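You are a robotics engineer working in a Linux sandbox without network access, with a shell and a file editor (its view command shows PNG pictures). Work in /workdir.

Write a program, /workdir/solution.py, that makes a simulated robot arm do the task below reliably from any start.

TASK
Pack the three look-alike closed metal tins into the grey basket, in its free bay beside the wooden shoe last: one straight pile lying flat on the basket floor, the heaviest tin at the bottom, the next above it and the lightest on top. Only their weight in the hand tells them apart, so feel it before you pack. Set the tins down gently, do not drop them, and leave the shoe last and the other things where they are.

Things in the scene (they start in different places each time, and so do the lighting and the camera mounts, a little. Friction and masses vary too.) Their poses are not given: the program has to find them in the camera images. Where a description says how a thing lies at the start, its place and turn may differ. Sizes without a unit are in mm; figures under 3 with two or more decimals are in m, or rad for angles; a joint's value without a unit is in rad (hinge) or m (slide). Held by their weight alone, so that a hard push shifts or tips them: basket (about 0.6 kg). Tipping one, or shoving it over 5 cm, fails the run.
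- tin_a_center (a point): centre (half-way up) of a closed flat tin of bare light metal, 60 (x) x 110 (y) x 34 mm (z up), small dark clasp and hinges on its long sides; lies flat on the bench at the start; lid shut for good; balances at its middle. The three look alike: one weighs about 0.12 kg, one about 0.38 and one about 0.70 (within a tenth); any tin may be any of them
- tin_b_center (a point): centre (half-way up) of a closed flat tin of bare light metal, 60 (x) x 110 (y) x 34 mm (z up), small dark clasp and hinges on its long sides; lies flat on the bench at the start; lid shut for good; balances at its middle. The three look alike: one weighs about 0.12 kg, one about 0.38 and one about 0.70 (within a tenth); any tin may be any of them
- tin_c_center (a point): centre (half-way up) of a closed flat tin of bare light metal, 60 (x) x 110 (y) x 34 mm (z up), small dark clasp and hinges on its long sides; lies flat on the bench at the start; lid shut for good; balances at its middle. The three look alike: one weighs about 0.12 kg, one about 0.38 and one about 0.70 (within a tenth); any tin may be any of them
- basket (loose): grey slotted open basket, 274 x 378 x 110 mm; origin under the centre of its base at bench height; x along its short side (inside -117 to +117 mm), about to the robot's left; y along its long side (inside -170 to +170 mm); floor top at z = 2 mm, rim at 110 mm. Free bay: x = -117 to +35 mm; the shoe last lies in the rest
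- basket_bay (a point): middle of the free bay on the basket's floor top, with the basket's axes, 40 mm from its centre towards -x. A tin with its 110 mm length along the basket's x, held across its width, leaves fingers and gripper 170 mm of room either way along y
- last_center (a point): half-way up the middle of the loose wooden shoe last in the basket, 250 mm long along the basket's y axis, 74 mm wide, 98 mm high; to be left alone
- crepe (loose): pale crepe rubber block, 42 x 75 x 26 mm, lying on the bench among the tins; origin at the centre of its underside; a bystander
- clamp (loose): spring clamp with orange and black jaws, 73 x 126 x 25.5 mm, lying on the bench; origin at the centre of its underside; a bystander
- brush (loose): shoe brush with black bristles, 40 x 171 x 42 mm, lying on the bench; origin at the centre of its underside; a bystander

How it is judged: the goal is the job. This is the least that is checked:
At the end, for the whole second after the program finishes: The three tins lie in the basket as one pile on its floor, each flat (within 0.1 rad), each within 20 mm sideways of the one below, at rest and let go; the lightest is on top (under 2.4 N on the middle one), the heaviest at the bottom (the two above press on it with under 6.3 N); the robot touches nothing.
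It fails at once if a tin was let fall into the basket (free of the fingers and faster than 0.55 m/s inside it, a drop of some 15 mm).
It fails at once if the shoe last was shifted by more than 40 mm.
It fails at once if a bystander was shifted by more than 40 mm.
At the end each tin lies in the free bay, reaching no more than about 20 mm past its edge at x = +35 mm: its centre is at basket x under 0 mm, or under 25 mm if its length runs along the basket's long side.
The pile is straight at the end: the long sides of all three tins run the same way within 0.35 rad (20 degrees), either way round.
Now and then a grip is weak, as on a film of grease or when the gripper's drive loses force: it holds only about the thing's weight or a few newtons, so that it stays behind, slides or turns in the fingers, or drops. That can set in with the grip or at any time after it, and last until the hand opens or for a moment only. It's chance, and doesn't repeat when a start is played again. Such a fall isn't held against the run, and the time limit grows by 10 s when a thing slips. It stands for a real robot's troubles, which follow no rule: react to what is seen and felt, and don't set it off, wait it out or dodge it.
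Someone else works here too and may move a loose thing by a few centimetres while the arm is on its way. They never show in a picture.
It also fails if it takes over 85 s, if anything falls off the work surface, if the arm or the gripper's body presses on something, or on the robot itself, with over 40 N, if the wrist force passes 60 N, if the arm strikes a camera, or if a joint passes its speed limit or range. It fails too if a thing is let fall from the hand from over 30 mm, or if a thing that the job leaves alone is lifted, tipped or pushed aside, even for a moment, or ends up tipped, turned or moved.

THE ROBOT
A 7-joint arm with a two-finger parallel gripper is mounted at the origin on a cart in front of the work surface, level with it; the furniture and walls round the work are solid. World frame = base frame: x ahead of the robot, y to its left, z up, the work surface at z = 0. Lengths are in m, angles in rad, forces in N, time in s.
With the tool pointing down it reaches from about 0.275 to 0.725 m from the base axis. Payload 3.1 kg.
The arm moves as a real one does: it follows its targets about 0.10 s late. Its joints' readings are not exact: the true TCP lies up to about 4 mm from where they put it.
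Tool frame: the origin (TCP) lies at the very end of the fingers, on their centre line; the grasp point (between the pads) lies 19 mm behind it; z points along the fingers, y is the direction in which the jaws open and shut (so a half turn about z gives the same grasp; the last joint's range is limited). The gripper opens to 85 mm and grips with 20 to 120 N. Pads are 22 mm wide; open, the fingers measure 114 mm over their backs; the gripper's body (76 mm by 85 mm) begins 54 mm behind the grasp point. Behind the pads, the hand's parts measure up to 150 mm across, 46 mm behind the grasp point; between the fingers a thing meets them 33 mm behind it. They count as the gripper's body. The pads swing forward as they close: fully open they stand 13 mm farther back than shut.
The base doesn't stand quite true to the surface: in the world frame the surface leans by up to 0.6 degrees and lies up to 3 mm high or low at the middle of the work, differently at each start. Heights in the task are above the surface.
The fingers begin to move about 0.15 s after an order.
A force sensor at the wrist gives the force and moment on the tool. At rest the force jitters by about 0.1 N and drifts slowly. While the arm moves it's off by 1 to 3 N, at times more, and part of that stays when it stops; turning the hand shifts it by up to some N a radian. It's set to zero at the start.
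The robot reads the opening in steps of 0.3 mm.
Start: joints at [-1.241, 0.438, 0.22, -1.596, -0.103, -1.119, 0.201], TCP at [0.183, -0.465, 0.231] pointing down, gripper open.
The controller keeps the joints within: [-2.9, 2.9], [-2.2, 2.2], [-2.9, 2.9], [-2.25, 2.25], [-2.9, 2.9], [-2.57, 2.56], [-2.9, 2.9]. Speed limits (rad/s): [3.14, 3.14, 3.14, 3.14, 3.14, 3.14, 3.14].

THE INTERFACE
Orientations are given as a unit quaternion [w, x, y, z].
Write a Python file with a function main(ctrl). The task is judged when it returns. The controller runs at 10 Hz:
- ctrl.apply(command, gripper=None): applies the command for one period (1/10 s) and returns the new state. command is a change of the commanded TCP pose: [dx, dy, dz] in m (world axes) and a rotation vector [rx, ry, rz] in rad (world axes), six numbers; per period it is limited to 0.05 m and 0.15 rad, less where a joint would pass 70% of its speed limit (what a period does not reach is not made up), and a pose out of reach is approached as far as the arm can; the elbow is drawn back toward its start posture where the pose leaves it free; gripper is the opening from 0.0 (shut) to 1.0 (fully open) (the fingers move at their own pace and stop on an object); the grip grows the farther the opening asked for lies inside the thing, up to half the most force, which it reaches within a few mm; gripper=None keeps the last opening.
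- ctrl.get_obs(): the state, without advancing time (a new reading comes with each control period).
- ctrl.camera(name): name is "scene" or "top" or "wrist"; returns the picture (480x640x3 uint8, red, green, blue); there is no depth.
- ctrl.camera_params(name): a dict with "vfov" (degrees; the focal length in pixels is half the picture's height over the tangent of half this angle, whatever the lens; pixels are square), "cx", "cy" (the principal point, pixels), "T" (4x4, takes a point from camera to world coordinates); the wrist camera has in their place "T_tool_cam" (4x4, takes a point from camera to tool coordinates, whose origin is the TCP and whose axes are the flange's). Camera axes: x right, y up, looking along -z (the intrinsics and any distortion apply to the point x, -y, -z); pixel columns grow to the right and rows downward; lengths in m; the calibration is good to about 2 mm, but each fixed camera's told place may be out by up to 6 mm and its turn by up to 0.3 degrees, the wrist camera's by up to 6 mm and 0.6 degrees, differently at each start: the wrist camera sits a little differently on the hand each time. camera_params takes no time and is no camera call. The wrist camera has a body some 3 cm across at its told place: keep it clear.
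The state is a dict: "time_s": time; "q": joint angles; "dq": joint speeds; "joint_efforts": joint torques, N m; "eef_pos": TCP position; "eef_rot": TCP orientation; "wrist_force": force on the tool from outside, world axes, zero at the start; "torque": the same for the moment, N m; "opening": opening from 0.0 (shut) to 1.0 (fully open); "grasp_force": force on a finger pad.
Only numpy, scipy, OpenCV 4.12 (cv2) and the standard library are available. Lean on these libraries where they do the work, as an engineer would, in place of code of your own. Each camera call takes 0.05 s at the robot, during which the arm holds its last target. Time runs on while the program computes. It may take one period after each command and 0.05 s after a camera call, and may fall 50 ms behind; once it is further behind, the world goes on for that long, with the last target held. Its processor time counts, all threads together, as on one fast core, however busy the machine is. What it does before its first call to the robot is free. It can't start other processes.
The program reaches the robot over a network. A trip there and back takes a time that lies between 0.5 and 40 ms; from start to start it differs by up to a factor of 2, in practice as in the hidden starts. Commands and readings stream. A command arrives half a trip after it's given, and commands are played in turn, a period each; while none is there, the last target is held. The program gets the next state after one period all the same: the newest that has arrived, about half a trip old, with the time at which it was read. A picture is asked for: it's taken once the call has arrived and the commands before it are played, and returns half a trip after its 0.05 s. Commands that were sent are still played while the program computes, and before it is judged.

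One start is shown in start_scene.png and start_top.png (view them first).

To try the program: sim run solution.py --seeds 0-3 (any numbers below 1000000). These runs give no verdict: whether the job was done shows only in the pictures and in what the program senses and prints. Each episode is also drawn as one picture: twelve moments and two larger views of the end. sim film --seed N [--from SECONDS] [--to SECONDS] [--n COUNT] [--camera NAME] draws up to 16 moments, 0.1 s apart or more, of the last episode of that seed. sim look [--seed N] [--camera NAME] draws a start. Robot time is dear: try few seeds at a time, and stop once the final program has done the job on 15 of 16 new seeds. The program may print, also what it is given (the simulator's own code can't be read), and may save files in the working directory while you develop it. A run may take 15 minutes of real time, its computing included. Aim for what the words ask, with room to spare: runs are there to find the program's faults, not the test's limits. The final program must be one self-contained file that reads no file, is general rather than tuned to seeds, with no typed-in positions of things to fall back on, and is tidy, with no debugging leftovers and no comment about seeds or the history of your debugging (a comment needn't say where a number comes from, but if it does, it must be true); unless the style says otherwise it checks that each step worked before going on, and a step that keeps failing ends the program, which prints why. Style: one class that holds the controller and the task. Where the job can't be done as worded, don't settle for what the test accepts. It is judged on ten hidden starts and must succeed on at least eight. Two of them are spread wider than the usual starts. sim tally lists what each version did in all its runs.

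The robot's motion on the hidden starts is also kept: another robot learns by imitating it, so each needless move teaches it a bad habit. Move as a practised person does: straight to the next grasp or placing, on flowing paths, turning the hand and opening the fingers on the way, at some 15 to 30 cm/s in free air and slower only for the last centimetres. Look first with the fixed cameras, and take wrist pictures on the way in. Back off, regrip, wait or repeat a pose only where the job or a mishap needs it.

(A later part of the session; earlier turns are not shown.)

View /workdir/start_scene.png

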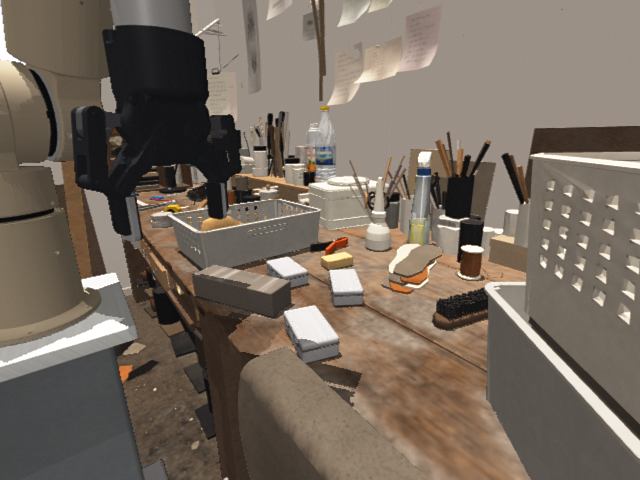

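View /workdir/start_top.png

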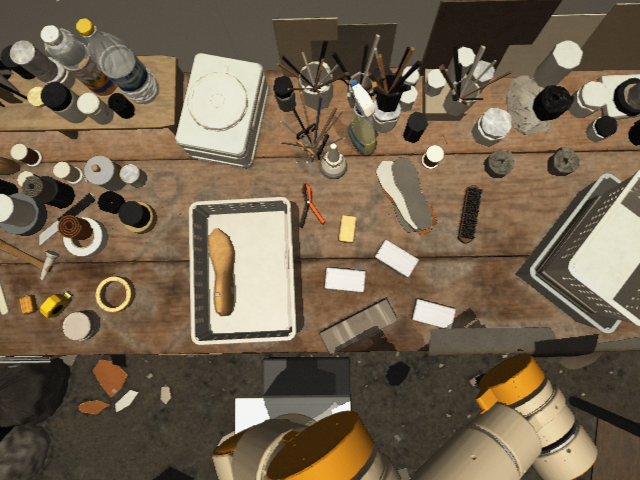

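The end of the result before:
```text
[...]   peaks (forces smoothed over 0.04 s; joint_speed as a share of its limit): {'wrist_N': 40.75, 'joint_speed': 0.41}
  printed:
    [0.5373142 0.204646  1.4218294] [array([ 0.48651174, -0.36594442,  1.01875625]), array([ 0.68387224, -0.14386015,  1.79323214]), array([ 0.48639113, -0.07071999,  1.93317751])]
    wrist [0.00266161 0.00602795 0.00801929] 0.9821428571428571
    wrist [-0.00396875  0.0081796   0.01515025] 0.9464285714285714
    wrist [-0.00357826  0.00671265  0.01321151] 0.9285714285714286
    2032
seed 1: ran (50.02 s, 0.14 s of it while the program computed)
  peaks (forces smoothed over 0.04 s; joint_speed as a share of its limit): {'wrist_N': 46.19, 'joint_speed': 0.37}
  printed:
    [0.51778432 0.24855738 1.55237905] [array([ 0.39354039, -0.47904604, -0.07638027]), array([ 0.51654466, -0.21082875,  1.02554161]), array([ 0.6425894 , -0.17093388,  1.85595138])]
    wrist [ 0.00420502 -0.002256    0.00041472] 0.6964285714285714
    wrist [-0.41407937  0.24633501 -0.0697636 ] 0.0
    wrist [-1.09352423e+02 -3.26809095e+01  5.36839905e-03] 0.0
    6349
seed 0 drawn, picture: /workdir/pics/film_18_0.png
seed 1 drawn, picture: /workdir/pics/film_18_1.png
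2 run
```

```bash
cd /workdir; cat > pl.py <<'E'
import pickle,sys,numpy as np,cv2
from scipy.spatial.transform import Rotation
np.set_printoptions(precision=2,suppress=True,linewidth=200)
log,pics=pickle.load(open(sys.argv[1],'rb'))
for i,o in enumerate(log[:int(sys.argv[2])]):
    R=Rotation.from_quat(o['eef_rot'],scalar_first=True).as_matrix()
    print(i,'%5.2f %-6s'%(o['time_s'],o['tag']),'z%.1f'%(o['cmd'][2]*1e3),'e',((o['eef_pos']-o['cmd'][:3])*1e3).round(1),'F',o['wrist_force'],'T',o['torque'],'op %.1f gf %.0f'%(o['opening']*85,o['grasp_force']),'tilt',np.degrees(R[:2,2]).round(1),'q7 %.2f rel %.2f'%(o['q'][6],np.arctan2(R[1,0],R[0,0])-np.arctan2(o['eef_pos'][1],o['eef_pos'][0])))
for p in pics[:8]: print(p['n'],p['a']['time_s'],p['b']['time_s'],log[p['i']]['time_s'])
t=[cv2.putText(cv2.resize(p['im'],(480,360),interpolation=cv2.INTER_AREA),f"{k} {p['tag']}",(5,20),0,.7,(255,0,0),2) for k,p in enumerate(pics)]
for n,a in enumerate((2,20,36)):
    u=(t[a:a+20]+[t[0]*0]*20)[:20]
    cv2.imwrite(f'pics/w{n}.png',np.vstack([np.hstack(u[i:i+4]) for i in range(0,20,4)])[...,::-1])
E
python3 pl.py data/exp_2032.pkl 165
```

View /workdir/pics/w0.png

View /workdir/pics/film_18_1.png

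```text
0  0.34 go     z230.3 e [-4.1  1.5 -0.9] F [-0.36  0.    0.09] T [-0.03  0.02  0.  ] op 85.1 gf 0 tilt [-0.1  0.3] q7 0.20 rel -0.00
1  0.44 go     z228.3 e [-11.7  -0.8   1.1] F [-1.52 -0.63  0.23] T [-0.03  0.1  -0.01] op 85.1 gf 0 tilt [-0.1  0.3] q7 0.22 rel -0.02
2  0.54 go     z225.1 e [-17.1  -2.8   4.3] F [-0.97 -0.16 -0.83] T [-0.03  0.04  0.  ] op 85.1 gf 0 tilt [-0.1  0.2] q7 0.26 rel -0.06
3  0.64 go     z221.1 e [-21.6  -5.    6.9] F [-0.92  0.71  0.51] T [-0.01  0.05  0.  ] op 85.1 gf 0 tilt [0. 0.] q7 0.32 rel -0.12
4  0.74 go     z216.2 e [-25.5  -6.1   7.8] F [-1.97 -0.56 -0.08] T [-0.01  0.05  0.01] op 85.1 gf 0 tilt [0.  0.1] q7 0.41 rel -0.21
5  0.84 go     z210.7 e [-28.3  -6.9   8.3] F [-0.61 -0.66 -0.14] T [-0.    0.04  0.  ] op 85.1 gf 0 tilt [0.1 0.1] q7 0.51 rel -0.31
6  0.94 go     z204.8 e [-30.5  -7.5   8.8] F [-0.89 -1.06 -0.71] T [-0.01  0.04 -0.01] op 85.1 gf 0 tilt [0.1 0.2] q7 0.63 rel -0.43
7  1.04 go     z198.6 e [-31.9  -8.    9.1] F [-0.04  0.49  0.46] T [-0.    0.03  0.  ] op 85.1 gf 0 tilt [0.1 0.2] q7 0.75 rel -0.56
8  1.14 go     z192.4 e [-32.4  -8.1   9.2] F [0.1  0.5  0.03] T [0.02 0.01 0.  ] op 85.1 gf 0 tilt [0.  0.2] q7 0.88 rel -0.69
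9  1.24 go     z186.2 e [-31.8  -8.2   9. ] F [-0.84  0.7  -0.29] T [0.01 0.01 0.  ] op 85.1 gf 0 tilt [0.1 0.2] q7 1.01 rel -0.82
10  1.42 go     z180.3 e [-21.7  -4.8   6.1] F [-0.68  1.3  -1.12] T [0.12 0.06 0.01] op 85.1 gf 0 tilt [0.3 0.2] q7 1.16 rel -0.97
11  1.52 go     z174.8 e [-29.8  -9.9   8.6] F [-0.65  0.23 -0.23] T [-0.04  0.12 -0.  ] op 85.1 gf 0 tilt [ 0.2 -0.1] q7 1.26 rel -1.07
12  1.62 go     z169.9 e [-25.9  -8.7   7.8] F [0.16 0.27 0.59] T [ 0.   -0.02 -0.01] op 85.1 gf 0 tilt [ 0.3 -0. ] q7 1.36 rel -1.17
13  1.79 go     z165.9 e [-15.9  -3.5   4.1] F [-0.11  1.36 -1.02] T [ 0.11 -0.   -0.  ] op 85.1 gf 0 tilt [0.2 0.1] q7 1.48 rel -1.29
14  1.89 go     z162.7 e [-19.8  -7.3   5.8] F [ 0.31 -1.    0.37] T [-0.07  0.07  0.  ] op 85.1 gf 0 tilt [ 0.1 -0.1] q7 1.55 rel -1.35
15  1.99 go     z160.7 e [-12.  -4.   4.] F [1.34 0.16 0.04] T [ 0.   -0.07 -0.01] op 85.1 gf 0 tilt [0.2 0. ] q7 1.61 rel -1.42
16  2.09 go     z160.0 e [-5.5 -1.2  1.8] F [ 1.11 -0.22 -0.47] T [ 0.01 -0.06  0.  ] op 85.1 gf 0 tilt [0.2 0.1] q7 1.65 rel -1.46
17  2.19 go     z160.0 e [-1.8 -0.2  0.9] F [ 0.42 -0.31 -0.33] T [ 0.01 -0.02 -0.  ] op 85.1 gf 0 tilt [0.1 0. ] q7 1.67 rel -1.47
18  2.29 go     z160.0 e [-0.9 -0.2  0.9] F [-0.38 -0.19 -0.11] T [-0.02  0.04  0.  ] op 85.1 gf 0 tilt [ 0.1 -0. ] q7 1.68 rel -1.48
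19  2.39 go     z160.0 e [0.8 1.1 0.8] F [ 0.31 -0.4  -0.74] T [ 0.01 -0.   -0.  ] op 85.1 gf 0 tilt [ 0.1 -0. ] q7 1.68 rel -1.48
20  2.49 go     z160.0 e [2.  1.4 0.8] F [ 0.38 -0.38 -0.34] T [ 0.02 -0.02 -0.01] op 85.1 gf 0 tilt [ 0.1 -0. ] q7 1.68 rel -1.48
21  2.67 down   z158.3 e [ 1.1 -0.5  2.2] F [ 0.52 -0.29 -0.02] T [-0.01 -0.    0.  ] op 85.1 gf 0 tilt [ 0.1 -0. ] q7 1.68 rel -1.48
22  2.77 down   z153.4 e [-0.9 -0.2  5.6] F [ 0.7  -0.39 -0.64] T [ 0.   -0.01 -0.  ] op 85.1 gf 0 tilt [-0.1  0. ] q7 1.69 rel -1.48
23  2.88 down   z145.8 e [-0.7 -0.9 10.4] F [ 0.68 -0.73  0.63] T [-0.01 -0.02  0.  ] op 85.1 gf 0 tilt [-0.  -0.1] q7 1.69 rel -1.48
24  2.98 down   z135.9 e [-0.6 -1.1 12.5] F [ 0.37 -0.49  0.32] T [-0.    0.01 -0.  ] op 85.1 gf 0 tilt [ 0.  -0.1] q7 1.69 rel -1.48
25  3.16 down   z124.3 e [-2.   0.1  9.7] F [-0.66  0.08 -0.6 ] T [0.03 0.06 0.01] op 85.1 gf 0 tilt [-0.2  0.2] q7 1.70 rel -1.48
26  3.26 down   z111.3 e [ 0.8 -2.2 16.3] F [ 1.17 -0.45  1.08] T [-0.03 -0.04  0.01] op 85.1 gf 0 tilt [ 0.2 -0.1] q7 1.70 rel -1.48
27  3.36 down   z97.4 e [-0.3 -1.  15.8] F [ 0.03 -1.02 -0.34] T [-0.    0.02 -0.01] op 85.1 gf 0 tilt [0.1 0.1] q7 1.70 rel -1.48
28  3.46 down   z83.0 e [-0.7 -0.7 15.3] F [0.47 0.18 0.15] T [ 0.02 -0.02  0.01] op 85.1 gf 0 tilt [0.  0.2] q7 1.71 rel -1.48
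29  3.56 down   z68.6 e [-1.8 -2.5 15.6] F [ 0.6  -1.42 -0.26] T [-0.02  0.01 -0.01] op 85.1 gf 0 tilt [0.  0.1] q7 1.71 rel -1.48
30  3.73 down   z54.7 e [-2.8 -0.5 10.9] F [-0.68  0.7  -0.79] T [0.09 0.09 0.01] op 85.1 gf 0 tilt [-0.2  0.2] q7 1.72 rel -1.48
31  3.83 down   z41.7 e [ 0.9 -3.1 17. ] F [ 1.27 -1.14  1.4 ] T [-0.05 -0.06 -0.01] op 85.1 gf 0 tilt [ 0.3 -0.2] q7 1.72 rel -1.48
32  3.93 down   z30.1 e [-0.6 -1.2 13.8] F [-0.24  0.08 -1.01] T [ 0.01  0.01 -0.  ] op 85.1 gf 0 tilt [ 0. -0.] q7 1.73 rel -1.48
33  4.03 down   z20.2 e [-1.1 -0.3 10.6] F [-0.19 -0.04 -0.06] T [-0.    0.01  0.  ] op 85.1 gf 0 tilt [-0.1  0.1] q7 1.73 rel -1.48
34  4.13 down   z12.6 e [-0.8 -0.5  8.5] F [ 0.6  -1.71 -0.23] T [-0.01 -0.02 -0.  ] op 85.1 gf 0 tilt [-0.  0.] q7 1.73 rel -1.48
35  4.23 down   z7.7 e [-0.7 -0.5  5.8] F [ 0.57 -0.97 -0.18] T [-0.03 -0.02  0.01] op 85.1 gf 0 tilt [-0.  0.] q7 1.74 rel -1.48
36  4.33 down   z6.0 e [-0.6 -0.4  2.4] F [ 0.17 -0.37 -0.43] T [ 0.01 -0.02 -0.01] op 85.1 gf 0 tilt [-0.  0.] q7 1.74 rel -1.48
37  4.43 tare   z6.0 e [-0.8 -0.6  0.5] F [ 0.16 -0.18 -0.29] T [-0.01 -0.01 -0.01] op 85.1 gf 0 tilt [-0. -0.] q7 1.74 rel -1.48
38  4.53 tare   z6.0 e [-0.7 -0.9  0.6] F [ 0.42 -0.24 -0.13] T [-0.01 -0.01 -0.  ] op 85.1 gf 0 tilt [-0.  -0.1] q7 1.74 rel -1.48
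39  4.63 tare   z6.0 e [-1.2 -1.   0.3] F [ 0.34 -0.15 -0.06] T [-0.    0.    0.01] op 85.1 gf 0 tilt [-0.1 -0.1] q7 1.74 rel -1.48
40  4.73 tare   z6.0 e [-0.9 -0.5  0.2] F [ 0.42 -0.75  0.09] T [-0.02  0.01  0.01] op 85.1 gf 0 tilt [-0.1 -0.1] q7 1.74 rel -1.48
41  4.83 tare   z6.0 e [-0.1  0.7 -0.2] F [ 0.35 -0.37 -0.11] T [-0.   -0.01 -0.  ] op 85.1 gf 0 tilt [-0.1 -0. ] q7 1.75 rel -1.48
42  4.93 tare   z6.0 e [ 0.1  1.2 -0.4] F [ 0.41 -0.14 -0.05] T [-0.01 -0.    0.02] op 85.1 gf 0 tilt [-0.1  0. ] q7 1.75 rel -1.48
43  5.11 close  z6.0 e [-0.4  0.8 -0.6] F [-0.06 -0.59 -0.06] T [-0.01  0.01  0.01] op 85.1 gf 0 tilt [-0.1  0. ] q7 1.75 rel -1.48
44  5.21 close  z6.0 e [-0.6  0.2 -0.7] F [ 0.22 -0.68 -0.4 ] T [-0.02  0.    0.02] op 82.6 gf 0 tilt [-0.1  0. ] q7 1.75 rel -1.48
45  5.31 close  z6.0 e [-0.7  0.1 -0.9] F [ 0.3  -0.47 -0.27] T [-0.02 -0.02 -0.  ] op 69.6 gf 0 tilt [-0.1  0.1] q7 1.75 rel -1.48
46  5.41 close  z6.0 e [ 0.1 -0.5 -0.2] F [ 3.98 -2.09 -5.19] T [-0.16 -0.47 -0.  ] op 58.6 gf 70 tilt [ 0. -0.] q7 1.75 rel -1.48
47  5.51 close  z6.0 e [-0.  -0.3 -0.5] F [1.2  0.14 5.63] T [ 0.22  0.02 -0.  ] op 58.6 gf 71 tilt [0. 0.] q7 1.75 rel -1.48
48  5.61 close  z6.0 e [-0.  -0.3 -0.5] F [1.29 1.14 9.24] T [ 0.37  0.01 -0.  ] op 58.6 gf 72 tilt [0. 0.] q7 1.75 rel -1.48
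49  5.71 close  z6.0 e [-0.  -0.3 -0.5] F [ 2.19 -0.15  6.01] T [ 0.17 -0.14 -0.  ] op 58.6 gf 71 tilt [0. 0.] q7 1.75 rel -1.48
50  5.81 close  z6.0 e [-0.  -0.3 -0.5] F [2.3  0.18 5.7 ] T [ 0.16 -0.16 -0.02] op 58.6 gf 71 tilt [0. 0.] q7 1.75 rel -1.48
51  5.91 close  z6.0 e [-0.  -0.3 -0.5] F [ 2.16 -0.    5.7 ] T [ 0.17 -0.16  0.  ] op 58.6 gf 71 tilt [0. 0.] q7 1.75 rel -1.48
52  6.01 close  z6.0 e [-0.  -0.3 -0.5] F [ 2.13 -0.12  5.79] T [ 0.15 -0.18 -0.  ] op 58.6 gf 71 tilt [0. 0.] q7 1.75 rel -1.48
53  6.18 lift   z7.1 e [-0.  -0.3 -1.6] F [ 2.22 -0.72  4.33] T [ 0.03 -0.21 -0.01] op 58.6 gf 71 tilt [0. 0.] q7 1.75 rel -1.48
54  6.28 lift   z9.9 e [-0.6  0.1 -4.4] F [ 0.15 -0.77 -5.92] T [-0.13 -0.08  0.02] op 58.6 gf 70 tilt [-0.   0.1] q7 1.75 rel -1.48
55  6.38 lift   z13.5 e [-0.4  0.3 -6.1] F [ 0.74 -0.38 -7.79] T [ 0.04 -0.1   0.02] op 58.6 gf 70 tilt [0.  0.1] q7 1.75 rel -1.48
56  6.48 lift   z17.1 e [-0.6 -0.2 -5. ] F [-0.16 -0.38 -7.08] T [ 0.04 -0.   -0.  ] op 58.6 gf 70 tilt [-0.  0.] q7 1.75 rel -1.48
57  6.58 lift   z19.9 e [-0.6 -0.8 -3.3] F [ 0.19 -0.49 -6.83] T [ 0.03 -0.04 -0.  ] op 58.6 gf 70 tilt [-0.  -0.1] q7 1.75 rel -1.48
58  6.68 lift   z21.0 e [-0.7 -1.  -1.2] F [ 0.76 -0.26 -6.79] T [ 0.06 -0.01  0.01] op 58.6 gf 70 tilt [-0.  -0.1] q7 1.75 rel -1.48
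59  6.78 weigh  z21.0 e [-0.7 -1.   0.2] F [ 0.08 -0.18 -6.9 ] T [ 0.05 -0.02  0.  ] op 58.6 gf 70 tilt [-0.  -0.1] q7 1.75 rel -1.48
60  6.88 weigh  z21.0 e [-0.7 -0.6  0.2] F [ 0.29 -0.07 -7.14] T [ 0.07 -0.04 -0.  ] op 58.6 gf 70 tilt [-0. -0.] q7 1.75 rel -1.48
61  6.98 weigh  z21.0 e [-0.6 -0.5  0.1] F [ 0.24 -0.18 -6.94] T [ 0.03 -0.03  0.01] op 58.6 gf 70 tilt [-0. -0.] q7 1.75 rel -1.48
62  7.08 weigh  z21.0 e [-0.6 -0.3  0.1] F [ 0.41 -0.21 -7.37] T [ 0.05 -0.02 -0.01] op 58.6 gf 70 tilt [-0.  0.] q7 1.75 rel -1.48
63  7.18 weigh  z21.0 e [-0.4 -0.3  0.1] F [ 0.06 -0.1  -6.95] T [ 0.03 -0.03  0.01] op 58.6 gf 70 tilt [0. 0.] q7 1.75 rel -1.48
64  7.28 weigh  z21.0 e [-0.4 -0.2 -0. ] F [ 0.43 -0.04 -7.11] T [ 0.05 -0.02 -0.  ] op 58.6 gf 70 tilt [0. 0.] q7 1.75 rel -1.48
65  7.38 weigh  z21.0 e [-0.2 -0.1  0. ] F [ 0.51 -0.56 -7.19] T [ 0.03 -0.04 -0.  ] op 58.6 gf 70 tilt [0.  0.1] q7 1.75 rel -1.48
66  7.48 weigh  z21.0 e [ 0.1 -0.3  0.4] F [ 0.75 -0.26 -7.08] T [ 0.02 -0.07 -0.01] op 58.6 gf 70 tilt [0.1 0. ] q7 1.75 rel -1.48
67  7.73 up     z25.4 e [-0.  -0.2 -3.8] F [ 0.89 -0.3  -7.55] T [-0.01 -0.08 -0.  ] op 58.6 gf 70 tilt [0.1 0.1] q7 1.75 rel -1.48
68  7.83 up     z37.3 e [ -1.1   0.1 -12.5] F [ 0.64 -0.23 -8.42] T [ 0.01 -0.08  0.02] op 58.6 gf 70 tilt [-0.1  0.1] q7 1.75 rel -1.48
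69  7.93 up     z54.4 e [ -2.2  -0.3 -19.2] F [ 0.54  0.39 -7.7 ] T [-0.02 -0.07  0.  ] op 58.6 gf 70 tilt [-0.3 -0. ] q7 1.75 rel -1.48
70  8.03 up     z74.8 e [ -3.5   0.5 -23. ] F [-0.36 -0.42 -8.38] T [ 0.08  0.03 -0.  ] op 58.6 gf 70 tilt [-0.4  0. ] q7 1.75 rel -1.48
71  8.13 up     z96.2 e [ -3.1   0.2 -24.1] F [ 0.1  -0.71 -7.61] T [ 0.04 -0.06  0.  ] op 58.6 gf 70 tilt [-0.3 -0. ] q7 1.74 rel -1.48
72  8.23 up     z116.6 e [ -2.8  -0.3 -22.6] F [ 0.25 -0.19 -6.34] T [ 0.03 -0.02  0.  ] op 58.6 gf 70 tilt [-0.3 -0.1] q7 1.74 rel -1.48
73  8.33 up     z133.7 e [ -2.6  -0.5 -19. ] F [ 0.42 -1.5  -6.23] T [ 0.06 -0.02 -0.01] op 58.6 gf 70 tilt [-0.2 -0.1] q7 1.74 rel -1.48
74  8.43 up     z145.6 e [ -2.4  -0.7 -12.9] F [-0.48 -0.77 -6.21] T [ 0.06 -0.01 -0.01] op 58.6 gf 70 tilt [-0.2 -0.2] q7 1.73 rel -1.48
75  8.53 up     z150.0 e [-2.  -0.9 -4.4] F [-0.16  0.53 -5.97] T [ 0.08  0.03 -0.01] op 58.6 gf 70 tilt [-0.1 -0.2] q7 1.73 rel -1.48
76  8.63 carry  z150.0 e [-1.1 -3.1  0.8] F [ 0.65 -1.05 -6.49] T [ 0.   -0.06 -0.01] op 58.6 gf 70 tilt [ 0.  -0.2] q7 1.73 rel -1.48
77  8.73 carry  z150.0 e [-1.5 -7.9  0.6] F [ 1.32 -0.13 -7.42] T [ 0.06 -0.12 -0.  ] op 58.6 gf 70 tilt [ 0. -0.] q7 1.73 rel -1.48
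78  8.83 carry  z150.0 e [ -4.4 -14.8   0.8] F [-1.83 -2.53 -6.94] T [-0.25  0.24 -0.  ] op 58.6 gf 70 tilt [-0.2  0. ] q7 1.73 rel -1.48
79  8.93 carry  z150.0 e [ -2.6 -15.9  -0.1] F [-0.41 -0.41 -7.18] T [ 0.03 -0.09 -0.  ] op 58.6 gf 70 tilt [-0.   0.2] q7 1.74 rel -1.49
80  9.03 carry  z150.0 e [ -2.2 -18.2   0.2] F [ 0.4  -1.47 -5.8 ] T [-0.02 -0.03  0.01] op 58.6 gf 70 tilt [-0.   0.1] q7 1.75 rel -1.50
81  9.13 carry  z150.0 e [ -2.2 -21.2   0.7] F [ 0.63 -1.2  -6.43] T [-0.04 -0.04 -0.01] op 58.6 gf 70 tilt [-0.  0.] q7 1.76 rel -1.51
82  9.23 carry  z150.0 e [ -2.2 -23.7   0.8] F [ 0.22 -0.59 -7.48] T [-0.01 -0.02  0.  ] op 58.6 gf 70 tilt [-0.  0.] q7 1.78 rel -1.53
83  9.33 carry  z150.0 e [ -2.4 -26.2   0.9] F [ 0.87 -0.89 -7.57] T [-0.01 -0.03 -0.01] op 58.6 gf 70 tilt [0. 0.] q7 1.79 rel -1.54
84  9.43 carry  z150.0 e [ -2.5 -28.2   1.1] F [ 0.46 -0.15 -6.24] T [ 0.01 -0.01  0.01] op 58.6 gf 70 tilt [0. 0.] q7 1.81 rel -1.56
85  9.53 carry  z150.0 e [ -2.6 -29.9   1.2] F [ 0.75 -0.6  -7.63] T [ 0.01 -0.02  0.01] op 58.6 gf 70 tilt [0. 0.] q7 1.84 rel -1.59
86  9.63 carry  z150.0 e [ -2.6 -31.2   1.4] F [ 1.45 -1.1  -6.65] T [ 0.01 -0.02 -0.01] op 58.6 gf 70 tilt [ 0. -0.] q7 1.87 rel -1.61
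87  9.73 carry  z150.0 e [ -2.7 -32.2   1.5] F [ 0.24 -0.5  -7.29] T [ 0.03 -0.01 -0.  ] op 58.6 gf 70 tilt [ 0. -0.] q7 1.90 rel -1.64
88  9.83 carry  z150.0 e [ -2.8 -32.9   1.6] F [ 0.35  0.11 -6.75] T [ 0.06 -0.03  0.01] op 58.6 gf 70 tilt [ 0.1 -0. ] q7 1.93 rel -1.67
89 10.01 carry  z150.0 e [ -1.9 -25.1   2. ] F [ 1.29  1.25 -6.86] T [ 0.21 -0.18 -0.01] op 58.6 gf 70 tilt [ 0.1 -0. ] q7 1.97 rel -1.71
90 10.11 carry  z150.0 e [ -4.5 -37.9   1.2] F [ 0.11 -1.36 -8.12] T [ 0.04  0.03 -0.02] op 58.6 gf 70 tilt [-0.  -0.1] q7 2.00 rel -1.74
91 10.21 carry  z150.0 e [ -3.9 -35.2   1.2] F [-0.57 -0.19 -7.16] T [-0.04 -0.03 -0.01] op 58.6 gf 70 tilt [0.  0.1] q7 2.04 rel -1.78
92 10.31 carry  z150.0 e [ -3.9 -33.1   1.2] F [-0.13 -0.49 -7.27] T [ 0.12  0.03 -0.  ] op 58.6 gf 70 tilt [-0.   0.1] q7 2.07 rel -1.81
93 10.41 carry  z150.0 e [ -3.8 -32.    1.2] F [-0.76  0.22 -6.76] T [ 0.05 -0.01 -0.01] op 58.6 gf 70 tilt [0.  0.1] q7 2.11 rel -1.85
94 10.51 carry  z150.0 e [ -4.2 -30.2   1.6] F [ 0.08 -0.65 -7.47] T [0.08 0.04 0.  ] op 58.6 gf 70 tilt [0.2 0.1] q7 2.15 rel -1.88
95 10.61 carry  z150.0 e [ -2.9 -28.2   3.6] F [ 0.72 -0.94 -6.54] T [ 0.08 -0.05 -0.01] op 58.6 gf 70 tilt [0.4 0.2] q7 2.18 rel -1.91
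96 10.71 carry  z150.0 e [ -2.6 -25.8   3.7] F [ 0.43 -0.67 -6.21] T [ 0.08  0.01 -0.01] op 58.6 gf 70 tilt [0.4 0.2] q7 2.21 rel -1.93
97 10.88 carry  z150.0 e [ -2. -16.   3.] F [ 0.01  1.8  -6.52] T [ 0.33  0.   -0.  ] op 58.6 gf 70 tilt [0.4 0.2] q7 2.24 rel -1.96
98 10.98 carry  z150.0 e [ -2.4 -24.3   1.9] F [ 1.02 -3.23 -8.79] T [-0.9   0.05 -0.  ] op 58.6 gf 70 tilt [ 0.1 -0.2] q7 2.26 rel -1.97
99 11.08 carry  z150.0 e [ -1.3 -16.2   1. ] F [ 0.51  0.82 -7.93] T [ 0.27 -0.03 -0.  ] op 58.6 gf 70 tilt [0.1 0.1] q7 2.28 rel -1.99
100 11.18 carry  z150.0 e [ -1.5 -10.8   0.4] F [-0.26  1.15 -7.75] T [ 0.18 -0.    0.  ] op 58.6 gf 70 tilt [0.  0.1] q7 2.29 rel -2.00
101 11.28 carry  z150.0 e [-1.3 -7.5  0.2] F [-0.06  0.16 -7.16] T [0.11 0.   0.  ] op 58.6 gf 70 tilt [-0.  0.] q7 2.30 rel -2.01
102 11.38 carry  z150.0 e [-0.8 -3.1  0.1] F [ 0.06  0.23 -7.05] T [ 0.16 -0.02  0.  ] op 58.6 gf 70 tilt [-0.  0.] q7 2.31 rel -2.02
103 11.48 carry  z150.0 e [-0.6 -0.   0.2] F [ 0.17  0.17 -7.58] T [ 0.08 -0.01  0.  ] op 58.6 gf 70 tilt [-0.  0.] q7 2.31 rel -2.02
104 11.58 carry  z150.0 e [-0.3  1.   0.2] F [ 0.2   0.51 -7.26] T [ 0.14 -0.02  0.01] op 58.6 gf 70 tilt [0. 0.] q7 2.31 rel -2.02
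105 11.68 carry  z150.0 e [ 0.2 -0.7  0.5] F [ 0.32 -0.51 -6.6 ] T [ 0.03 -0.01  0.  ] op 58.6 gf 70 tilt [ 0.1 -0.1] q7 2.31 rel -2.02
106 11.78 carry  z150.0 e [ 0.2 -1.3  0.5] F [ 0.69 -0.47 -6.96] T [ 0.04 -0.01 -0.  ] op 58.6 gf 70 tilt [ 0.1 -0.1] q7 2.30 rel -2.02
107 12.04 lower  z148.1 e [-0.3 -0.5  2.2] F [ 0.37 -0.03 -6.85] T [ 0.08 -0.02 -0.01] op 58.6 gf 70 tilt [ 0. -0.] q7 2.30 rel -2.02
108 12.14 lower  z142.8 e [-1.1 -1.2  6.2] F [ 0.09 -0.21 -6.78] T [ 0.06  0.03 -0.  ] op 58.6 gf 70 tilt [-0.1 -0.1] q7 2.30 rel -2.02
109 12.24 lower  z134.7 e [ 0.8 -0.5 10.4] F [ 0.36  0.19 -6.52] T [ 0.06 -0.01  0.  ] op 58.6 gf 70 tilt [0.1 0. ] q7 2.30 rel -2.02
110 12.34 lower  z124.2 e [ 1.4  0.8 13. ] F [ 0.66  0.43 -5.99] T [ 0.07 -0.04  0.  ] op 58.6 gf 70 tilt [0.2 0.2] q7 2.30 rel -2.02
111 12.44 lower  z112.1 e [-0.8  0.7 13.5] F [-1.2   0.68 -6.5 ] T [0.08 0.1  0.  ] op 58.6 gf 70 tilt [-0.1  0.2] q7 2.30 rel -2.02
112 12.54 lower  z98.8 e [-0.7  0.2 14.6] F [ 0.24  0.35 -6.52] T [ 0.03 -0.01  0.01] op 58.6 gf 70 tilt [-0.1  0.1] q7 2.31 rel -2.02
113 12.64 lower  z85.0 e [-0.5 -0.  15.3] F [-0.19  0.25 -6.45] T [0.06 0.   0.01] op 58.6 gf 70 tilt [-0.   0.1] q7 2.31 rel -2.02
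114 12.82 lower  z71.2 e [-2.8 -0.9 10.9] F [-2.97 -1.2  -7.78] T [-0.06  0.39 -0.01] op 58.6 gf 70 tilt [-0.4 -0.1] q7 2.31 rel -2.02
115 12.92 lower  z57.9 e [ 2.2  0.6 17.1] F [ 1.93  0.27 -5.78] T [ 0.14 -0.26 -0.  ] op 58.6 gf 70 tilt [0.3 0.1] q7 2.32 rel -2.02
116 13.02 lower  z45.8 e [-0.2 -0.3 14.3] F [ 0.4  -1.18 -7.59] T [0.03 0.04 0.  ] op 58.6 gf 70 tilt [0. 0.] q7 2.32 rel -2.02
117 13.12 lower  z35.3 e [-1.3 -0.6 11.2] F [-0.42  0.21 -7.36] T [ 0.06  0.02 -0.01] op 58.6 gf 70 tilt [-0.1 -0. ] q7 2.33 rel -2.02
118 13.22 lower  z27.2 e [-0.8 -0.4  9. ] F [ 0.21 -0.18 -7.  ] T [ 0.06 -0.04  0.01] op 58.6 gf 70 tilt [-0.1 -0. ] q7 2.33 rel -2.02
119 13.32 lower  z21.9 e [-0.7 -0.4  6.2] F [ 0.51 -0.41 -7.3 ] T [ 0.06 -0.02  0.01] op 58.6 gf 70 tilt [-0.1 -0. ] q7 2.33 rel -2.02
120 13.42 lower  z20.0 e [-0.8 -0.4  2.6] F [ 0.45  0.38 -7.41] T [ 0.08 -0.05 -0.  ] op 58.6 gf 70 tilt [-0.1 -0. ] q7 2.33 rel -2.02
121 13.59 touch  z18.5 e [-0.8 -0.7  1.6] F [-0.05 -0.04 -7.13] T [ 0.06  0.02 -0.  ] op 58.6 gf 70 tilt [-0. -0.] q7 2.33 rel -2.02
122 13.69 touch  z17.0 e [-0.4 -0.8  2.5] F [ 0.55  0.31 -6.56] T [ 0.09 -0.02 -0.01] op 58.6 gf 70 tilt [ 0. -0.] q7 2.33 rel -2.02
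123 13.79 touch  z15.5 e [-1.  -1.3  2. ] F [-0.13 -0.43 -6.85] T [ 0.07 -0.    0.  ] op 58.6 gf 70 tilt [-0.  -0.1] q7 2.33 rel -2.02
124 13.89 touch  z14.0 e [-1.4 -1.6  1.6] F [ 0.29 -0.04 -7.13] T [ 0.05 -0.02  0.  ] op 58.6 gf 70 tilt [-0.1 -0.2] q7 2.33 rel -2.02
125 13.99 touch  z12.5 e [-1.8 -1.4  1.4] F [-0.41 -0.1  -6.61] T [ 0.06  0.03 -0.01] op 58.6 gf 70 tilt [-0.1 -0.1] q7 2.33 rel -2.02
126 14.09 touch  z11.0 e [-0.9 -0.9  1.7] F [ 0.07  0.05 -6.79] T [ 0.08 -0.02  0.  ] op 58.6 gf 70 tilt [-0.  -0.1] q7 2.33 rel -2.02
127 14.19 touch  z9.5 e [-0.7 -0.7  1.9] F [ 0.13 -0.23 -6.79] T [ 0.06 -0.    0.  ] op 58.6 gf 70 tilt [-0. -0.] q7 2.33 rel -2.02
128 14.29 touch  z8.0 e [-0.2 -0.6  2.8] F [-3.62  0.77 15.53] T [0.45 1.37 0.01] op 58.6 gf 72 tilt [ 0. -0.] q7 2.32 rel -2.02
129 14.39 rest   z8.0 e [ 0.5 -0.7  2.8] F [-5.86  0.75 26.44] T [0.57 2.08 0.  ] op 58.6 gf 74 tilt [ 0.1 -0.1] q7 2.32 rel -2.02
130 14.49 rest   z8.0 e [ 0.7 -0.8  2.8] F [-5.99  0.4  27.01] T [ 0.49  2.15 -0.01] op 58.6 gf 74 tilt [ 0.1 -0.1] q7 2.32 rel -2.02
131 14.59 rest   z8.0 e [ 0.7 -0.8  2.8] F [-5.84  0.45 25.96] T [ 0.47  2.09 -0.02] op 58.6 gf 74 tilt [ 0.1 -0.1] q7 2.32 rel -2.02
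132 14.69 rest   z8.0 e [ 0.7 -0.8  2.8] F [-6.01  0.24 26.25] T [ 0.46  2.1  -0.01] op 58.6 gf 74 tilt [ 0.1 -0.1] q7 2.32 rel -2.02
133 14.79 open   z8.0 e [ 0.7 -0.8  2.8] F [-6.1   0.1  26.25] T [0.46 2.14 0.  ] op 58.6 gf 74 tilt [ 0.1 -0.1] q7 2.32 rel -2.02
134 14.89 open   z8.0 e [ 1.  -0.5  2.3] F [ 1.85 -0.06  0.61] T [ 0.03 -0.18  0.01] op 61.2 gf 0 tilt [ 0.2 -0. ] q7 2.32 rel -2.02
135 14.99 open   z8.0 e [ 0.4 -0.4  0.9] F [0.48 0.07 0.23] T [ 0.01 -0.01 -0.01] op 74.9 gf 0 tilt [0.1 0. ] q7 2.32 rel -2.02
136 15.09 open   z8.0 e [ 0.  -0.4  0.5] F [-0.07  0.01  0.1 ] T [0.01 0.   0.  ] op 84.8 gf 0 tilt [0.1 0. ] q7 2.32 rel -2.02
137 15.19 open   z8.0 e [ 0.  -0.4  0.5] F [0.24 0.14 0.12] T [0.01 0.   0.  ] op 85.1 gf 0 tilt [0.1 0. ] q7 2.31 rel -2.02
138 15.29 open   z8.0 e [-0.1 -0.3  0.4] F [0.   0.11 0.09] T [ 0.    0.01 -0.  ] op 85.1 gf 0 tilt [0.1 0. ] q7 2.31 rel -2.02
139 15.39 open   z8.0 e [-0.1 -0.3  0.3] F [ 0.02 -0.24  0.03] T [ 0.01  0.02 -0.  ] op 85.1 gf 0 tilt [0. 0.] q7 2.31 rel -2.02
140 15.57 out    z11.5 e [-0.2 -0.2 -3.2] F [ 0.03 -0.4   0.49] T [-0.   -0.   -0.01] op 85.1 gf 0 tilt [0. 0.] q7 2.31 rel -2.02
141 15.68 out    z21.2 e [ -1.3  -0.3 -12.8] F [ 1.52  0.17 -0.9 ] T [ 0.05 -0.06  0.  ] op 85.1 gf 0 tilt [-0.1  0. ] q7 2.31 rel -2.02
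142 15.78 out    z35.8 e [ -3.4  -2.1 -19.6] F [ 0.33 -0.03 -1.27] T [-0.01  0.01 -0.01] op 85.1 gf 0 tilt [-0.4 -0.2] q7 2.31 rel -2.02
143 15.88 out    z53.7 e [ -1.9  -0.5 -21.1] F [ 0.8  -0.39 -0.55] T [-0.01 -0.   -0.01] op 85.1 gf 0 tilt [-0.2 -0.2] q7 2.30 rel -2.02
144 15.97 out    z73.7 e [ -1.2   1.8 -22.2] F [ 0.23  0.75 -0.54] T [ 0.05 -0.   -0.01] op 85.1 gf 0 tilt [ 0.  -0.1] q7 2.29 rel -2.02
145 16.07 out    z94.3 e [ -1.2   1.4 -23. ] F [ 0.65 -0.45  0.08] T [ 0.01 -0.    0.01] op 85.1 gf 0 tilt [ 0.  -0.1] q7 2.29 rel -2.02
146 16.26 out    z114.3 e [  1.3   2.2 -15.8] F [ 1.95  0.51 -0.34] T [ 0.08 -0.13 -0.  ] op 85.1 gf 0 tilt [0.4 0.1] q7 2.28 rel -2.02
147 16.36 out    z132.2 e [ -3.9  -0.2 -23.3] F [ 0.17 -1.29 -1.35] T [-0.02  0.05 -0.  ] op 85.1 gf 0 tilt [-0.4 -0.2] q7 2.27 rel -2.02
148 16.46 out    z146.8 e [ -1.7   0.3 -18.2] F [-0.34 -0.61  0.7 ] T [ 0.    0.01 -0.  ] op 85.1 gf 0 tilt [-0.1 -0.1] q7 2.27 rel -2.02
149 16.56 out    z156.5 e [ -0.9   0.5 -11.8] F [-0.36 -0.49  0.18] T [-0.01  0.01 -0.  ] op 85.1 gf 0 tilt [ 0. -0.] q7 2.26 rel -2.02
150 16.66 out    z160.0 e [-0.8  0.5 -4.9] F [-0.14 -0.08  0.76] T [0.02 0.02 0.  ] op 85.1 gf 0 tilt [ 0.1 -0. ] q7 2.26 rel -2.02
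151 16.83 go     z160.0 e [-2.1  2.6 -0.2] F [ 0.18  0.23 -0.23] T [ 0.03 -0.   -0.  ] op 85.1 gf 0 tilt [-0. -0.] q7 2.26 rel -2.02
152 16.93 go     z160.0 e [-5.2  8.2  0. ] F [ 0.24 -0.03 -0.31] T [ 0.04  0.03 -0.01] op 85.1 gf 0 tilt [-0.1  0. ] q7 2.25 rel -2.01
153 17.03 go     z160.0 e [-7.5 14.2  1.2] F [-0.47  0.36  0.55] T [0.06 0.03 0.  ] op 85.1 gf 0 tilt [0.  0.1] q7 2.23 rel -1.99
154 17.13 go     z160.0 e [-9.  19.   3.1] F [-0.15  0.76  1.38] T [ 0.05  0.02 -0.01] op 85.1 gf 0 tilt [0.2 0.3] q7 2.19 rel -1.96
155 17.23 go     z160.0 e [-10.8  22.4   3.2] F [ 0.15 -0.28 -0.11] T [ 0.02  0.02 -0.  ] op 85.1 gf 0 tilt [0.2 0.3] q7 2.15 rel -1.91
156 17.33 go     z160.0 e [-12.4  25.3   3. ] F [-0.09  0.35 -0.56] T [ 0.02  0.03 -0.  ] op 85.1 gf 0 tilt [0.2 0.2] q7 2.09 rel -1.85
157 17.43 go     z160.0 e [-13.5  27.5   3. ] F [-0.53 -0.09 -1.29] T [0.02 0.03 0.01] op 85.1 gf 0 tilt [0.2 0.2] q7 2.03 rel -1.78
158 17.53 go     z160.0 e [-14.3  28.9   3. ] F [ 0.37  1.01 -1.93] T [0.02 0.02 0.  ] op 85.1 gf 0 tilt [0.2 0.2] q7 1.96 rel -1.71
159 17.63 go     z160.0 e [-14.7  29.6   2.9] F [ 0.21  1.37 -0.85] T [0.01 0.02 0.01] op 85.1 gf 0 tilt [0.2 0.2] q7 1.89 rel -1.64
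160 17.73 go     z160.0 e [-14.8  29.5   2.8] F [-0.77  0.49 -0.35] T [0.01 0.01 0.01] op 85.1 gf 0 tilt [0.2 0.2] q7 1.83 rel -1.57
161 17.91 go     z160.0 e [-11.9  18.4   1.8] F [-1.4  -1.61 -0.82] T [-0.16  0.11 -0.01] op 85.1 gf 0 tilt [0.1 0.1] q7 1.74 rel -1.48
162 18.01 go     z160.0 e [-14.8  31.9   2.4] F [-1.05  3.23 -0.72] T [0.22 0.02 0.01] op 85.1 gf 0 tilt [0.  0.3] q7 1.69 rel -1.42
163 18.11 go     z160.0 e [-12.9  26.3   2.7] F [-0.2  -0.4  -0.16] T [-0.05 -0.01  0.  ] op 85.1 gf 0 tilt [0.1 0.1] q7 1.63 rel -1.36
164 18.21 go     z160.0 e [-11.8  22.4   2.1] F [-0.79 -0.75 -0.75] T [-0.02  0.02 -0.01] op 85.1 gf 0 tilt [0.1 0.1] q7 1.57 rel -1.30
top 0.0 0.0667 0.3417
wrist 0.0667 0.1417 0.3417
wrist 1.2417 1.3167 1.4167
wrist 1.6167 1.6917 1.7917
wrist 2.4917 2.575 2.675
wrist 2.975 3.0583 3.1583
wrist 3.5583 3.6333 3.7333
wrist 4.9333 5.0083 5.1083
```

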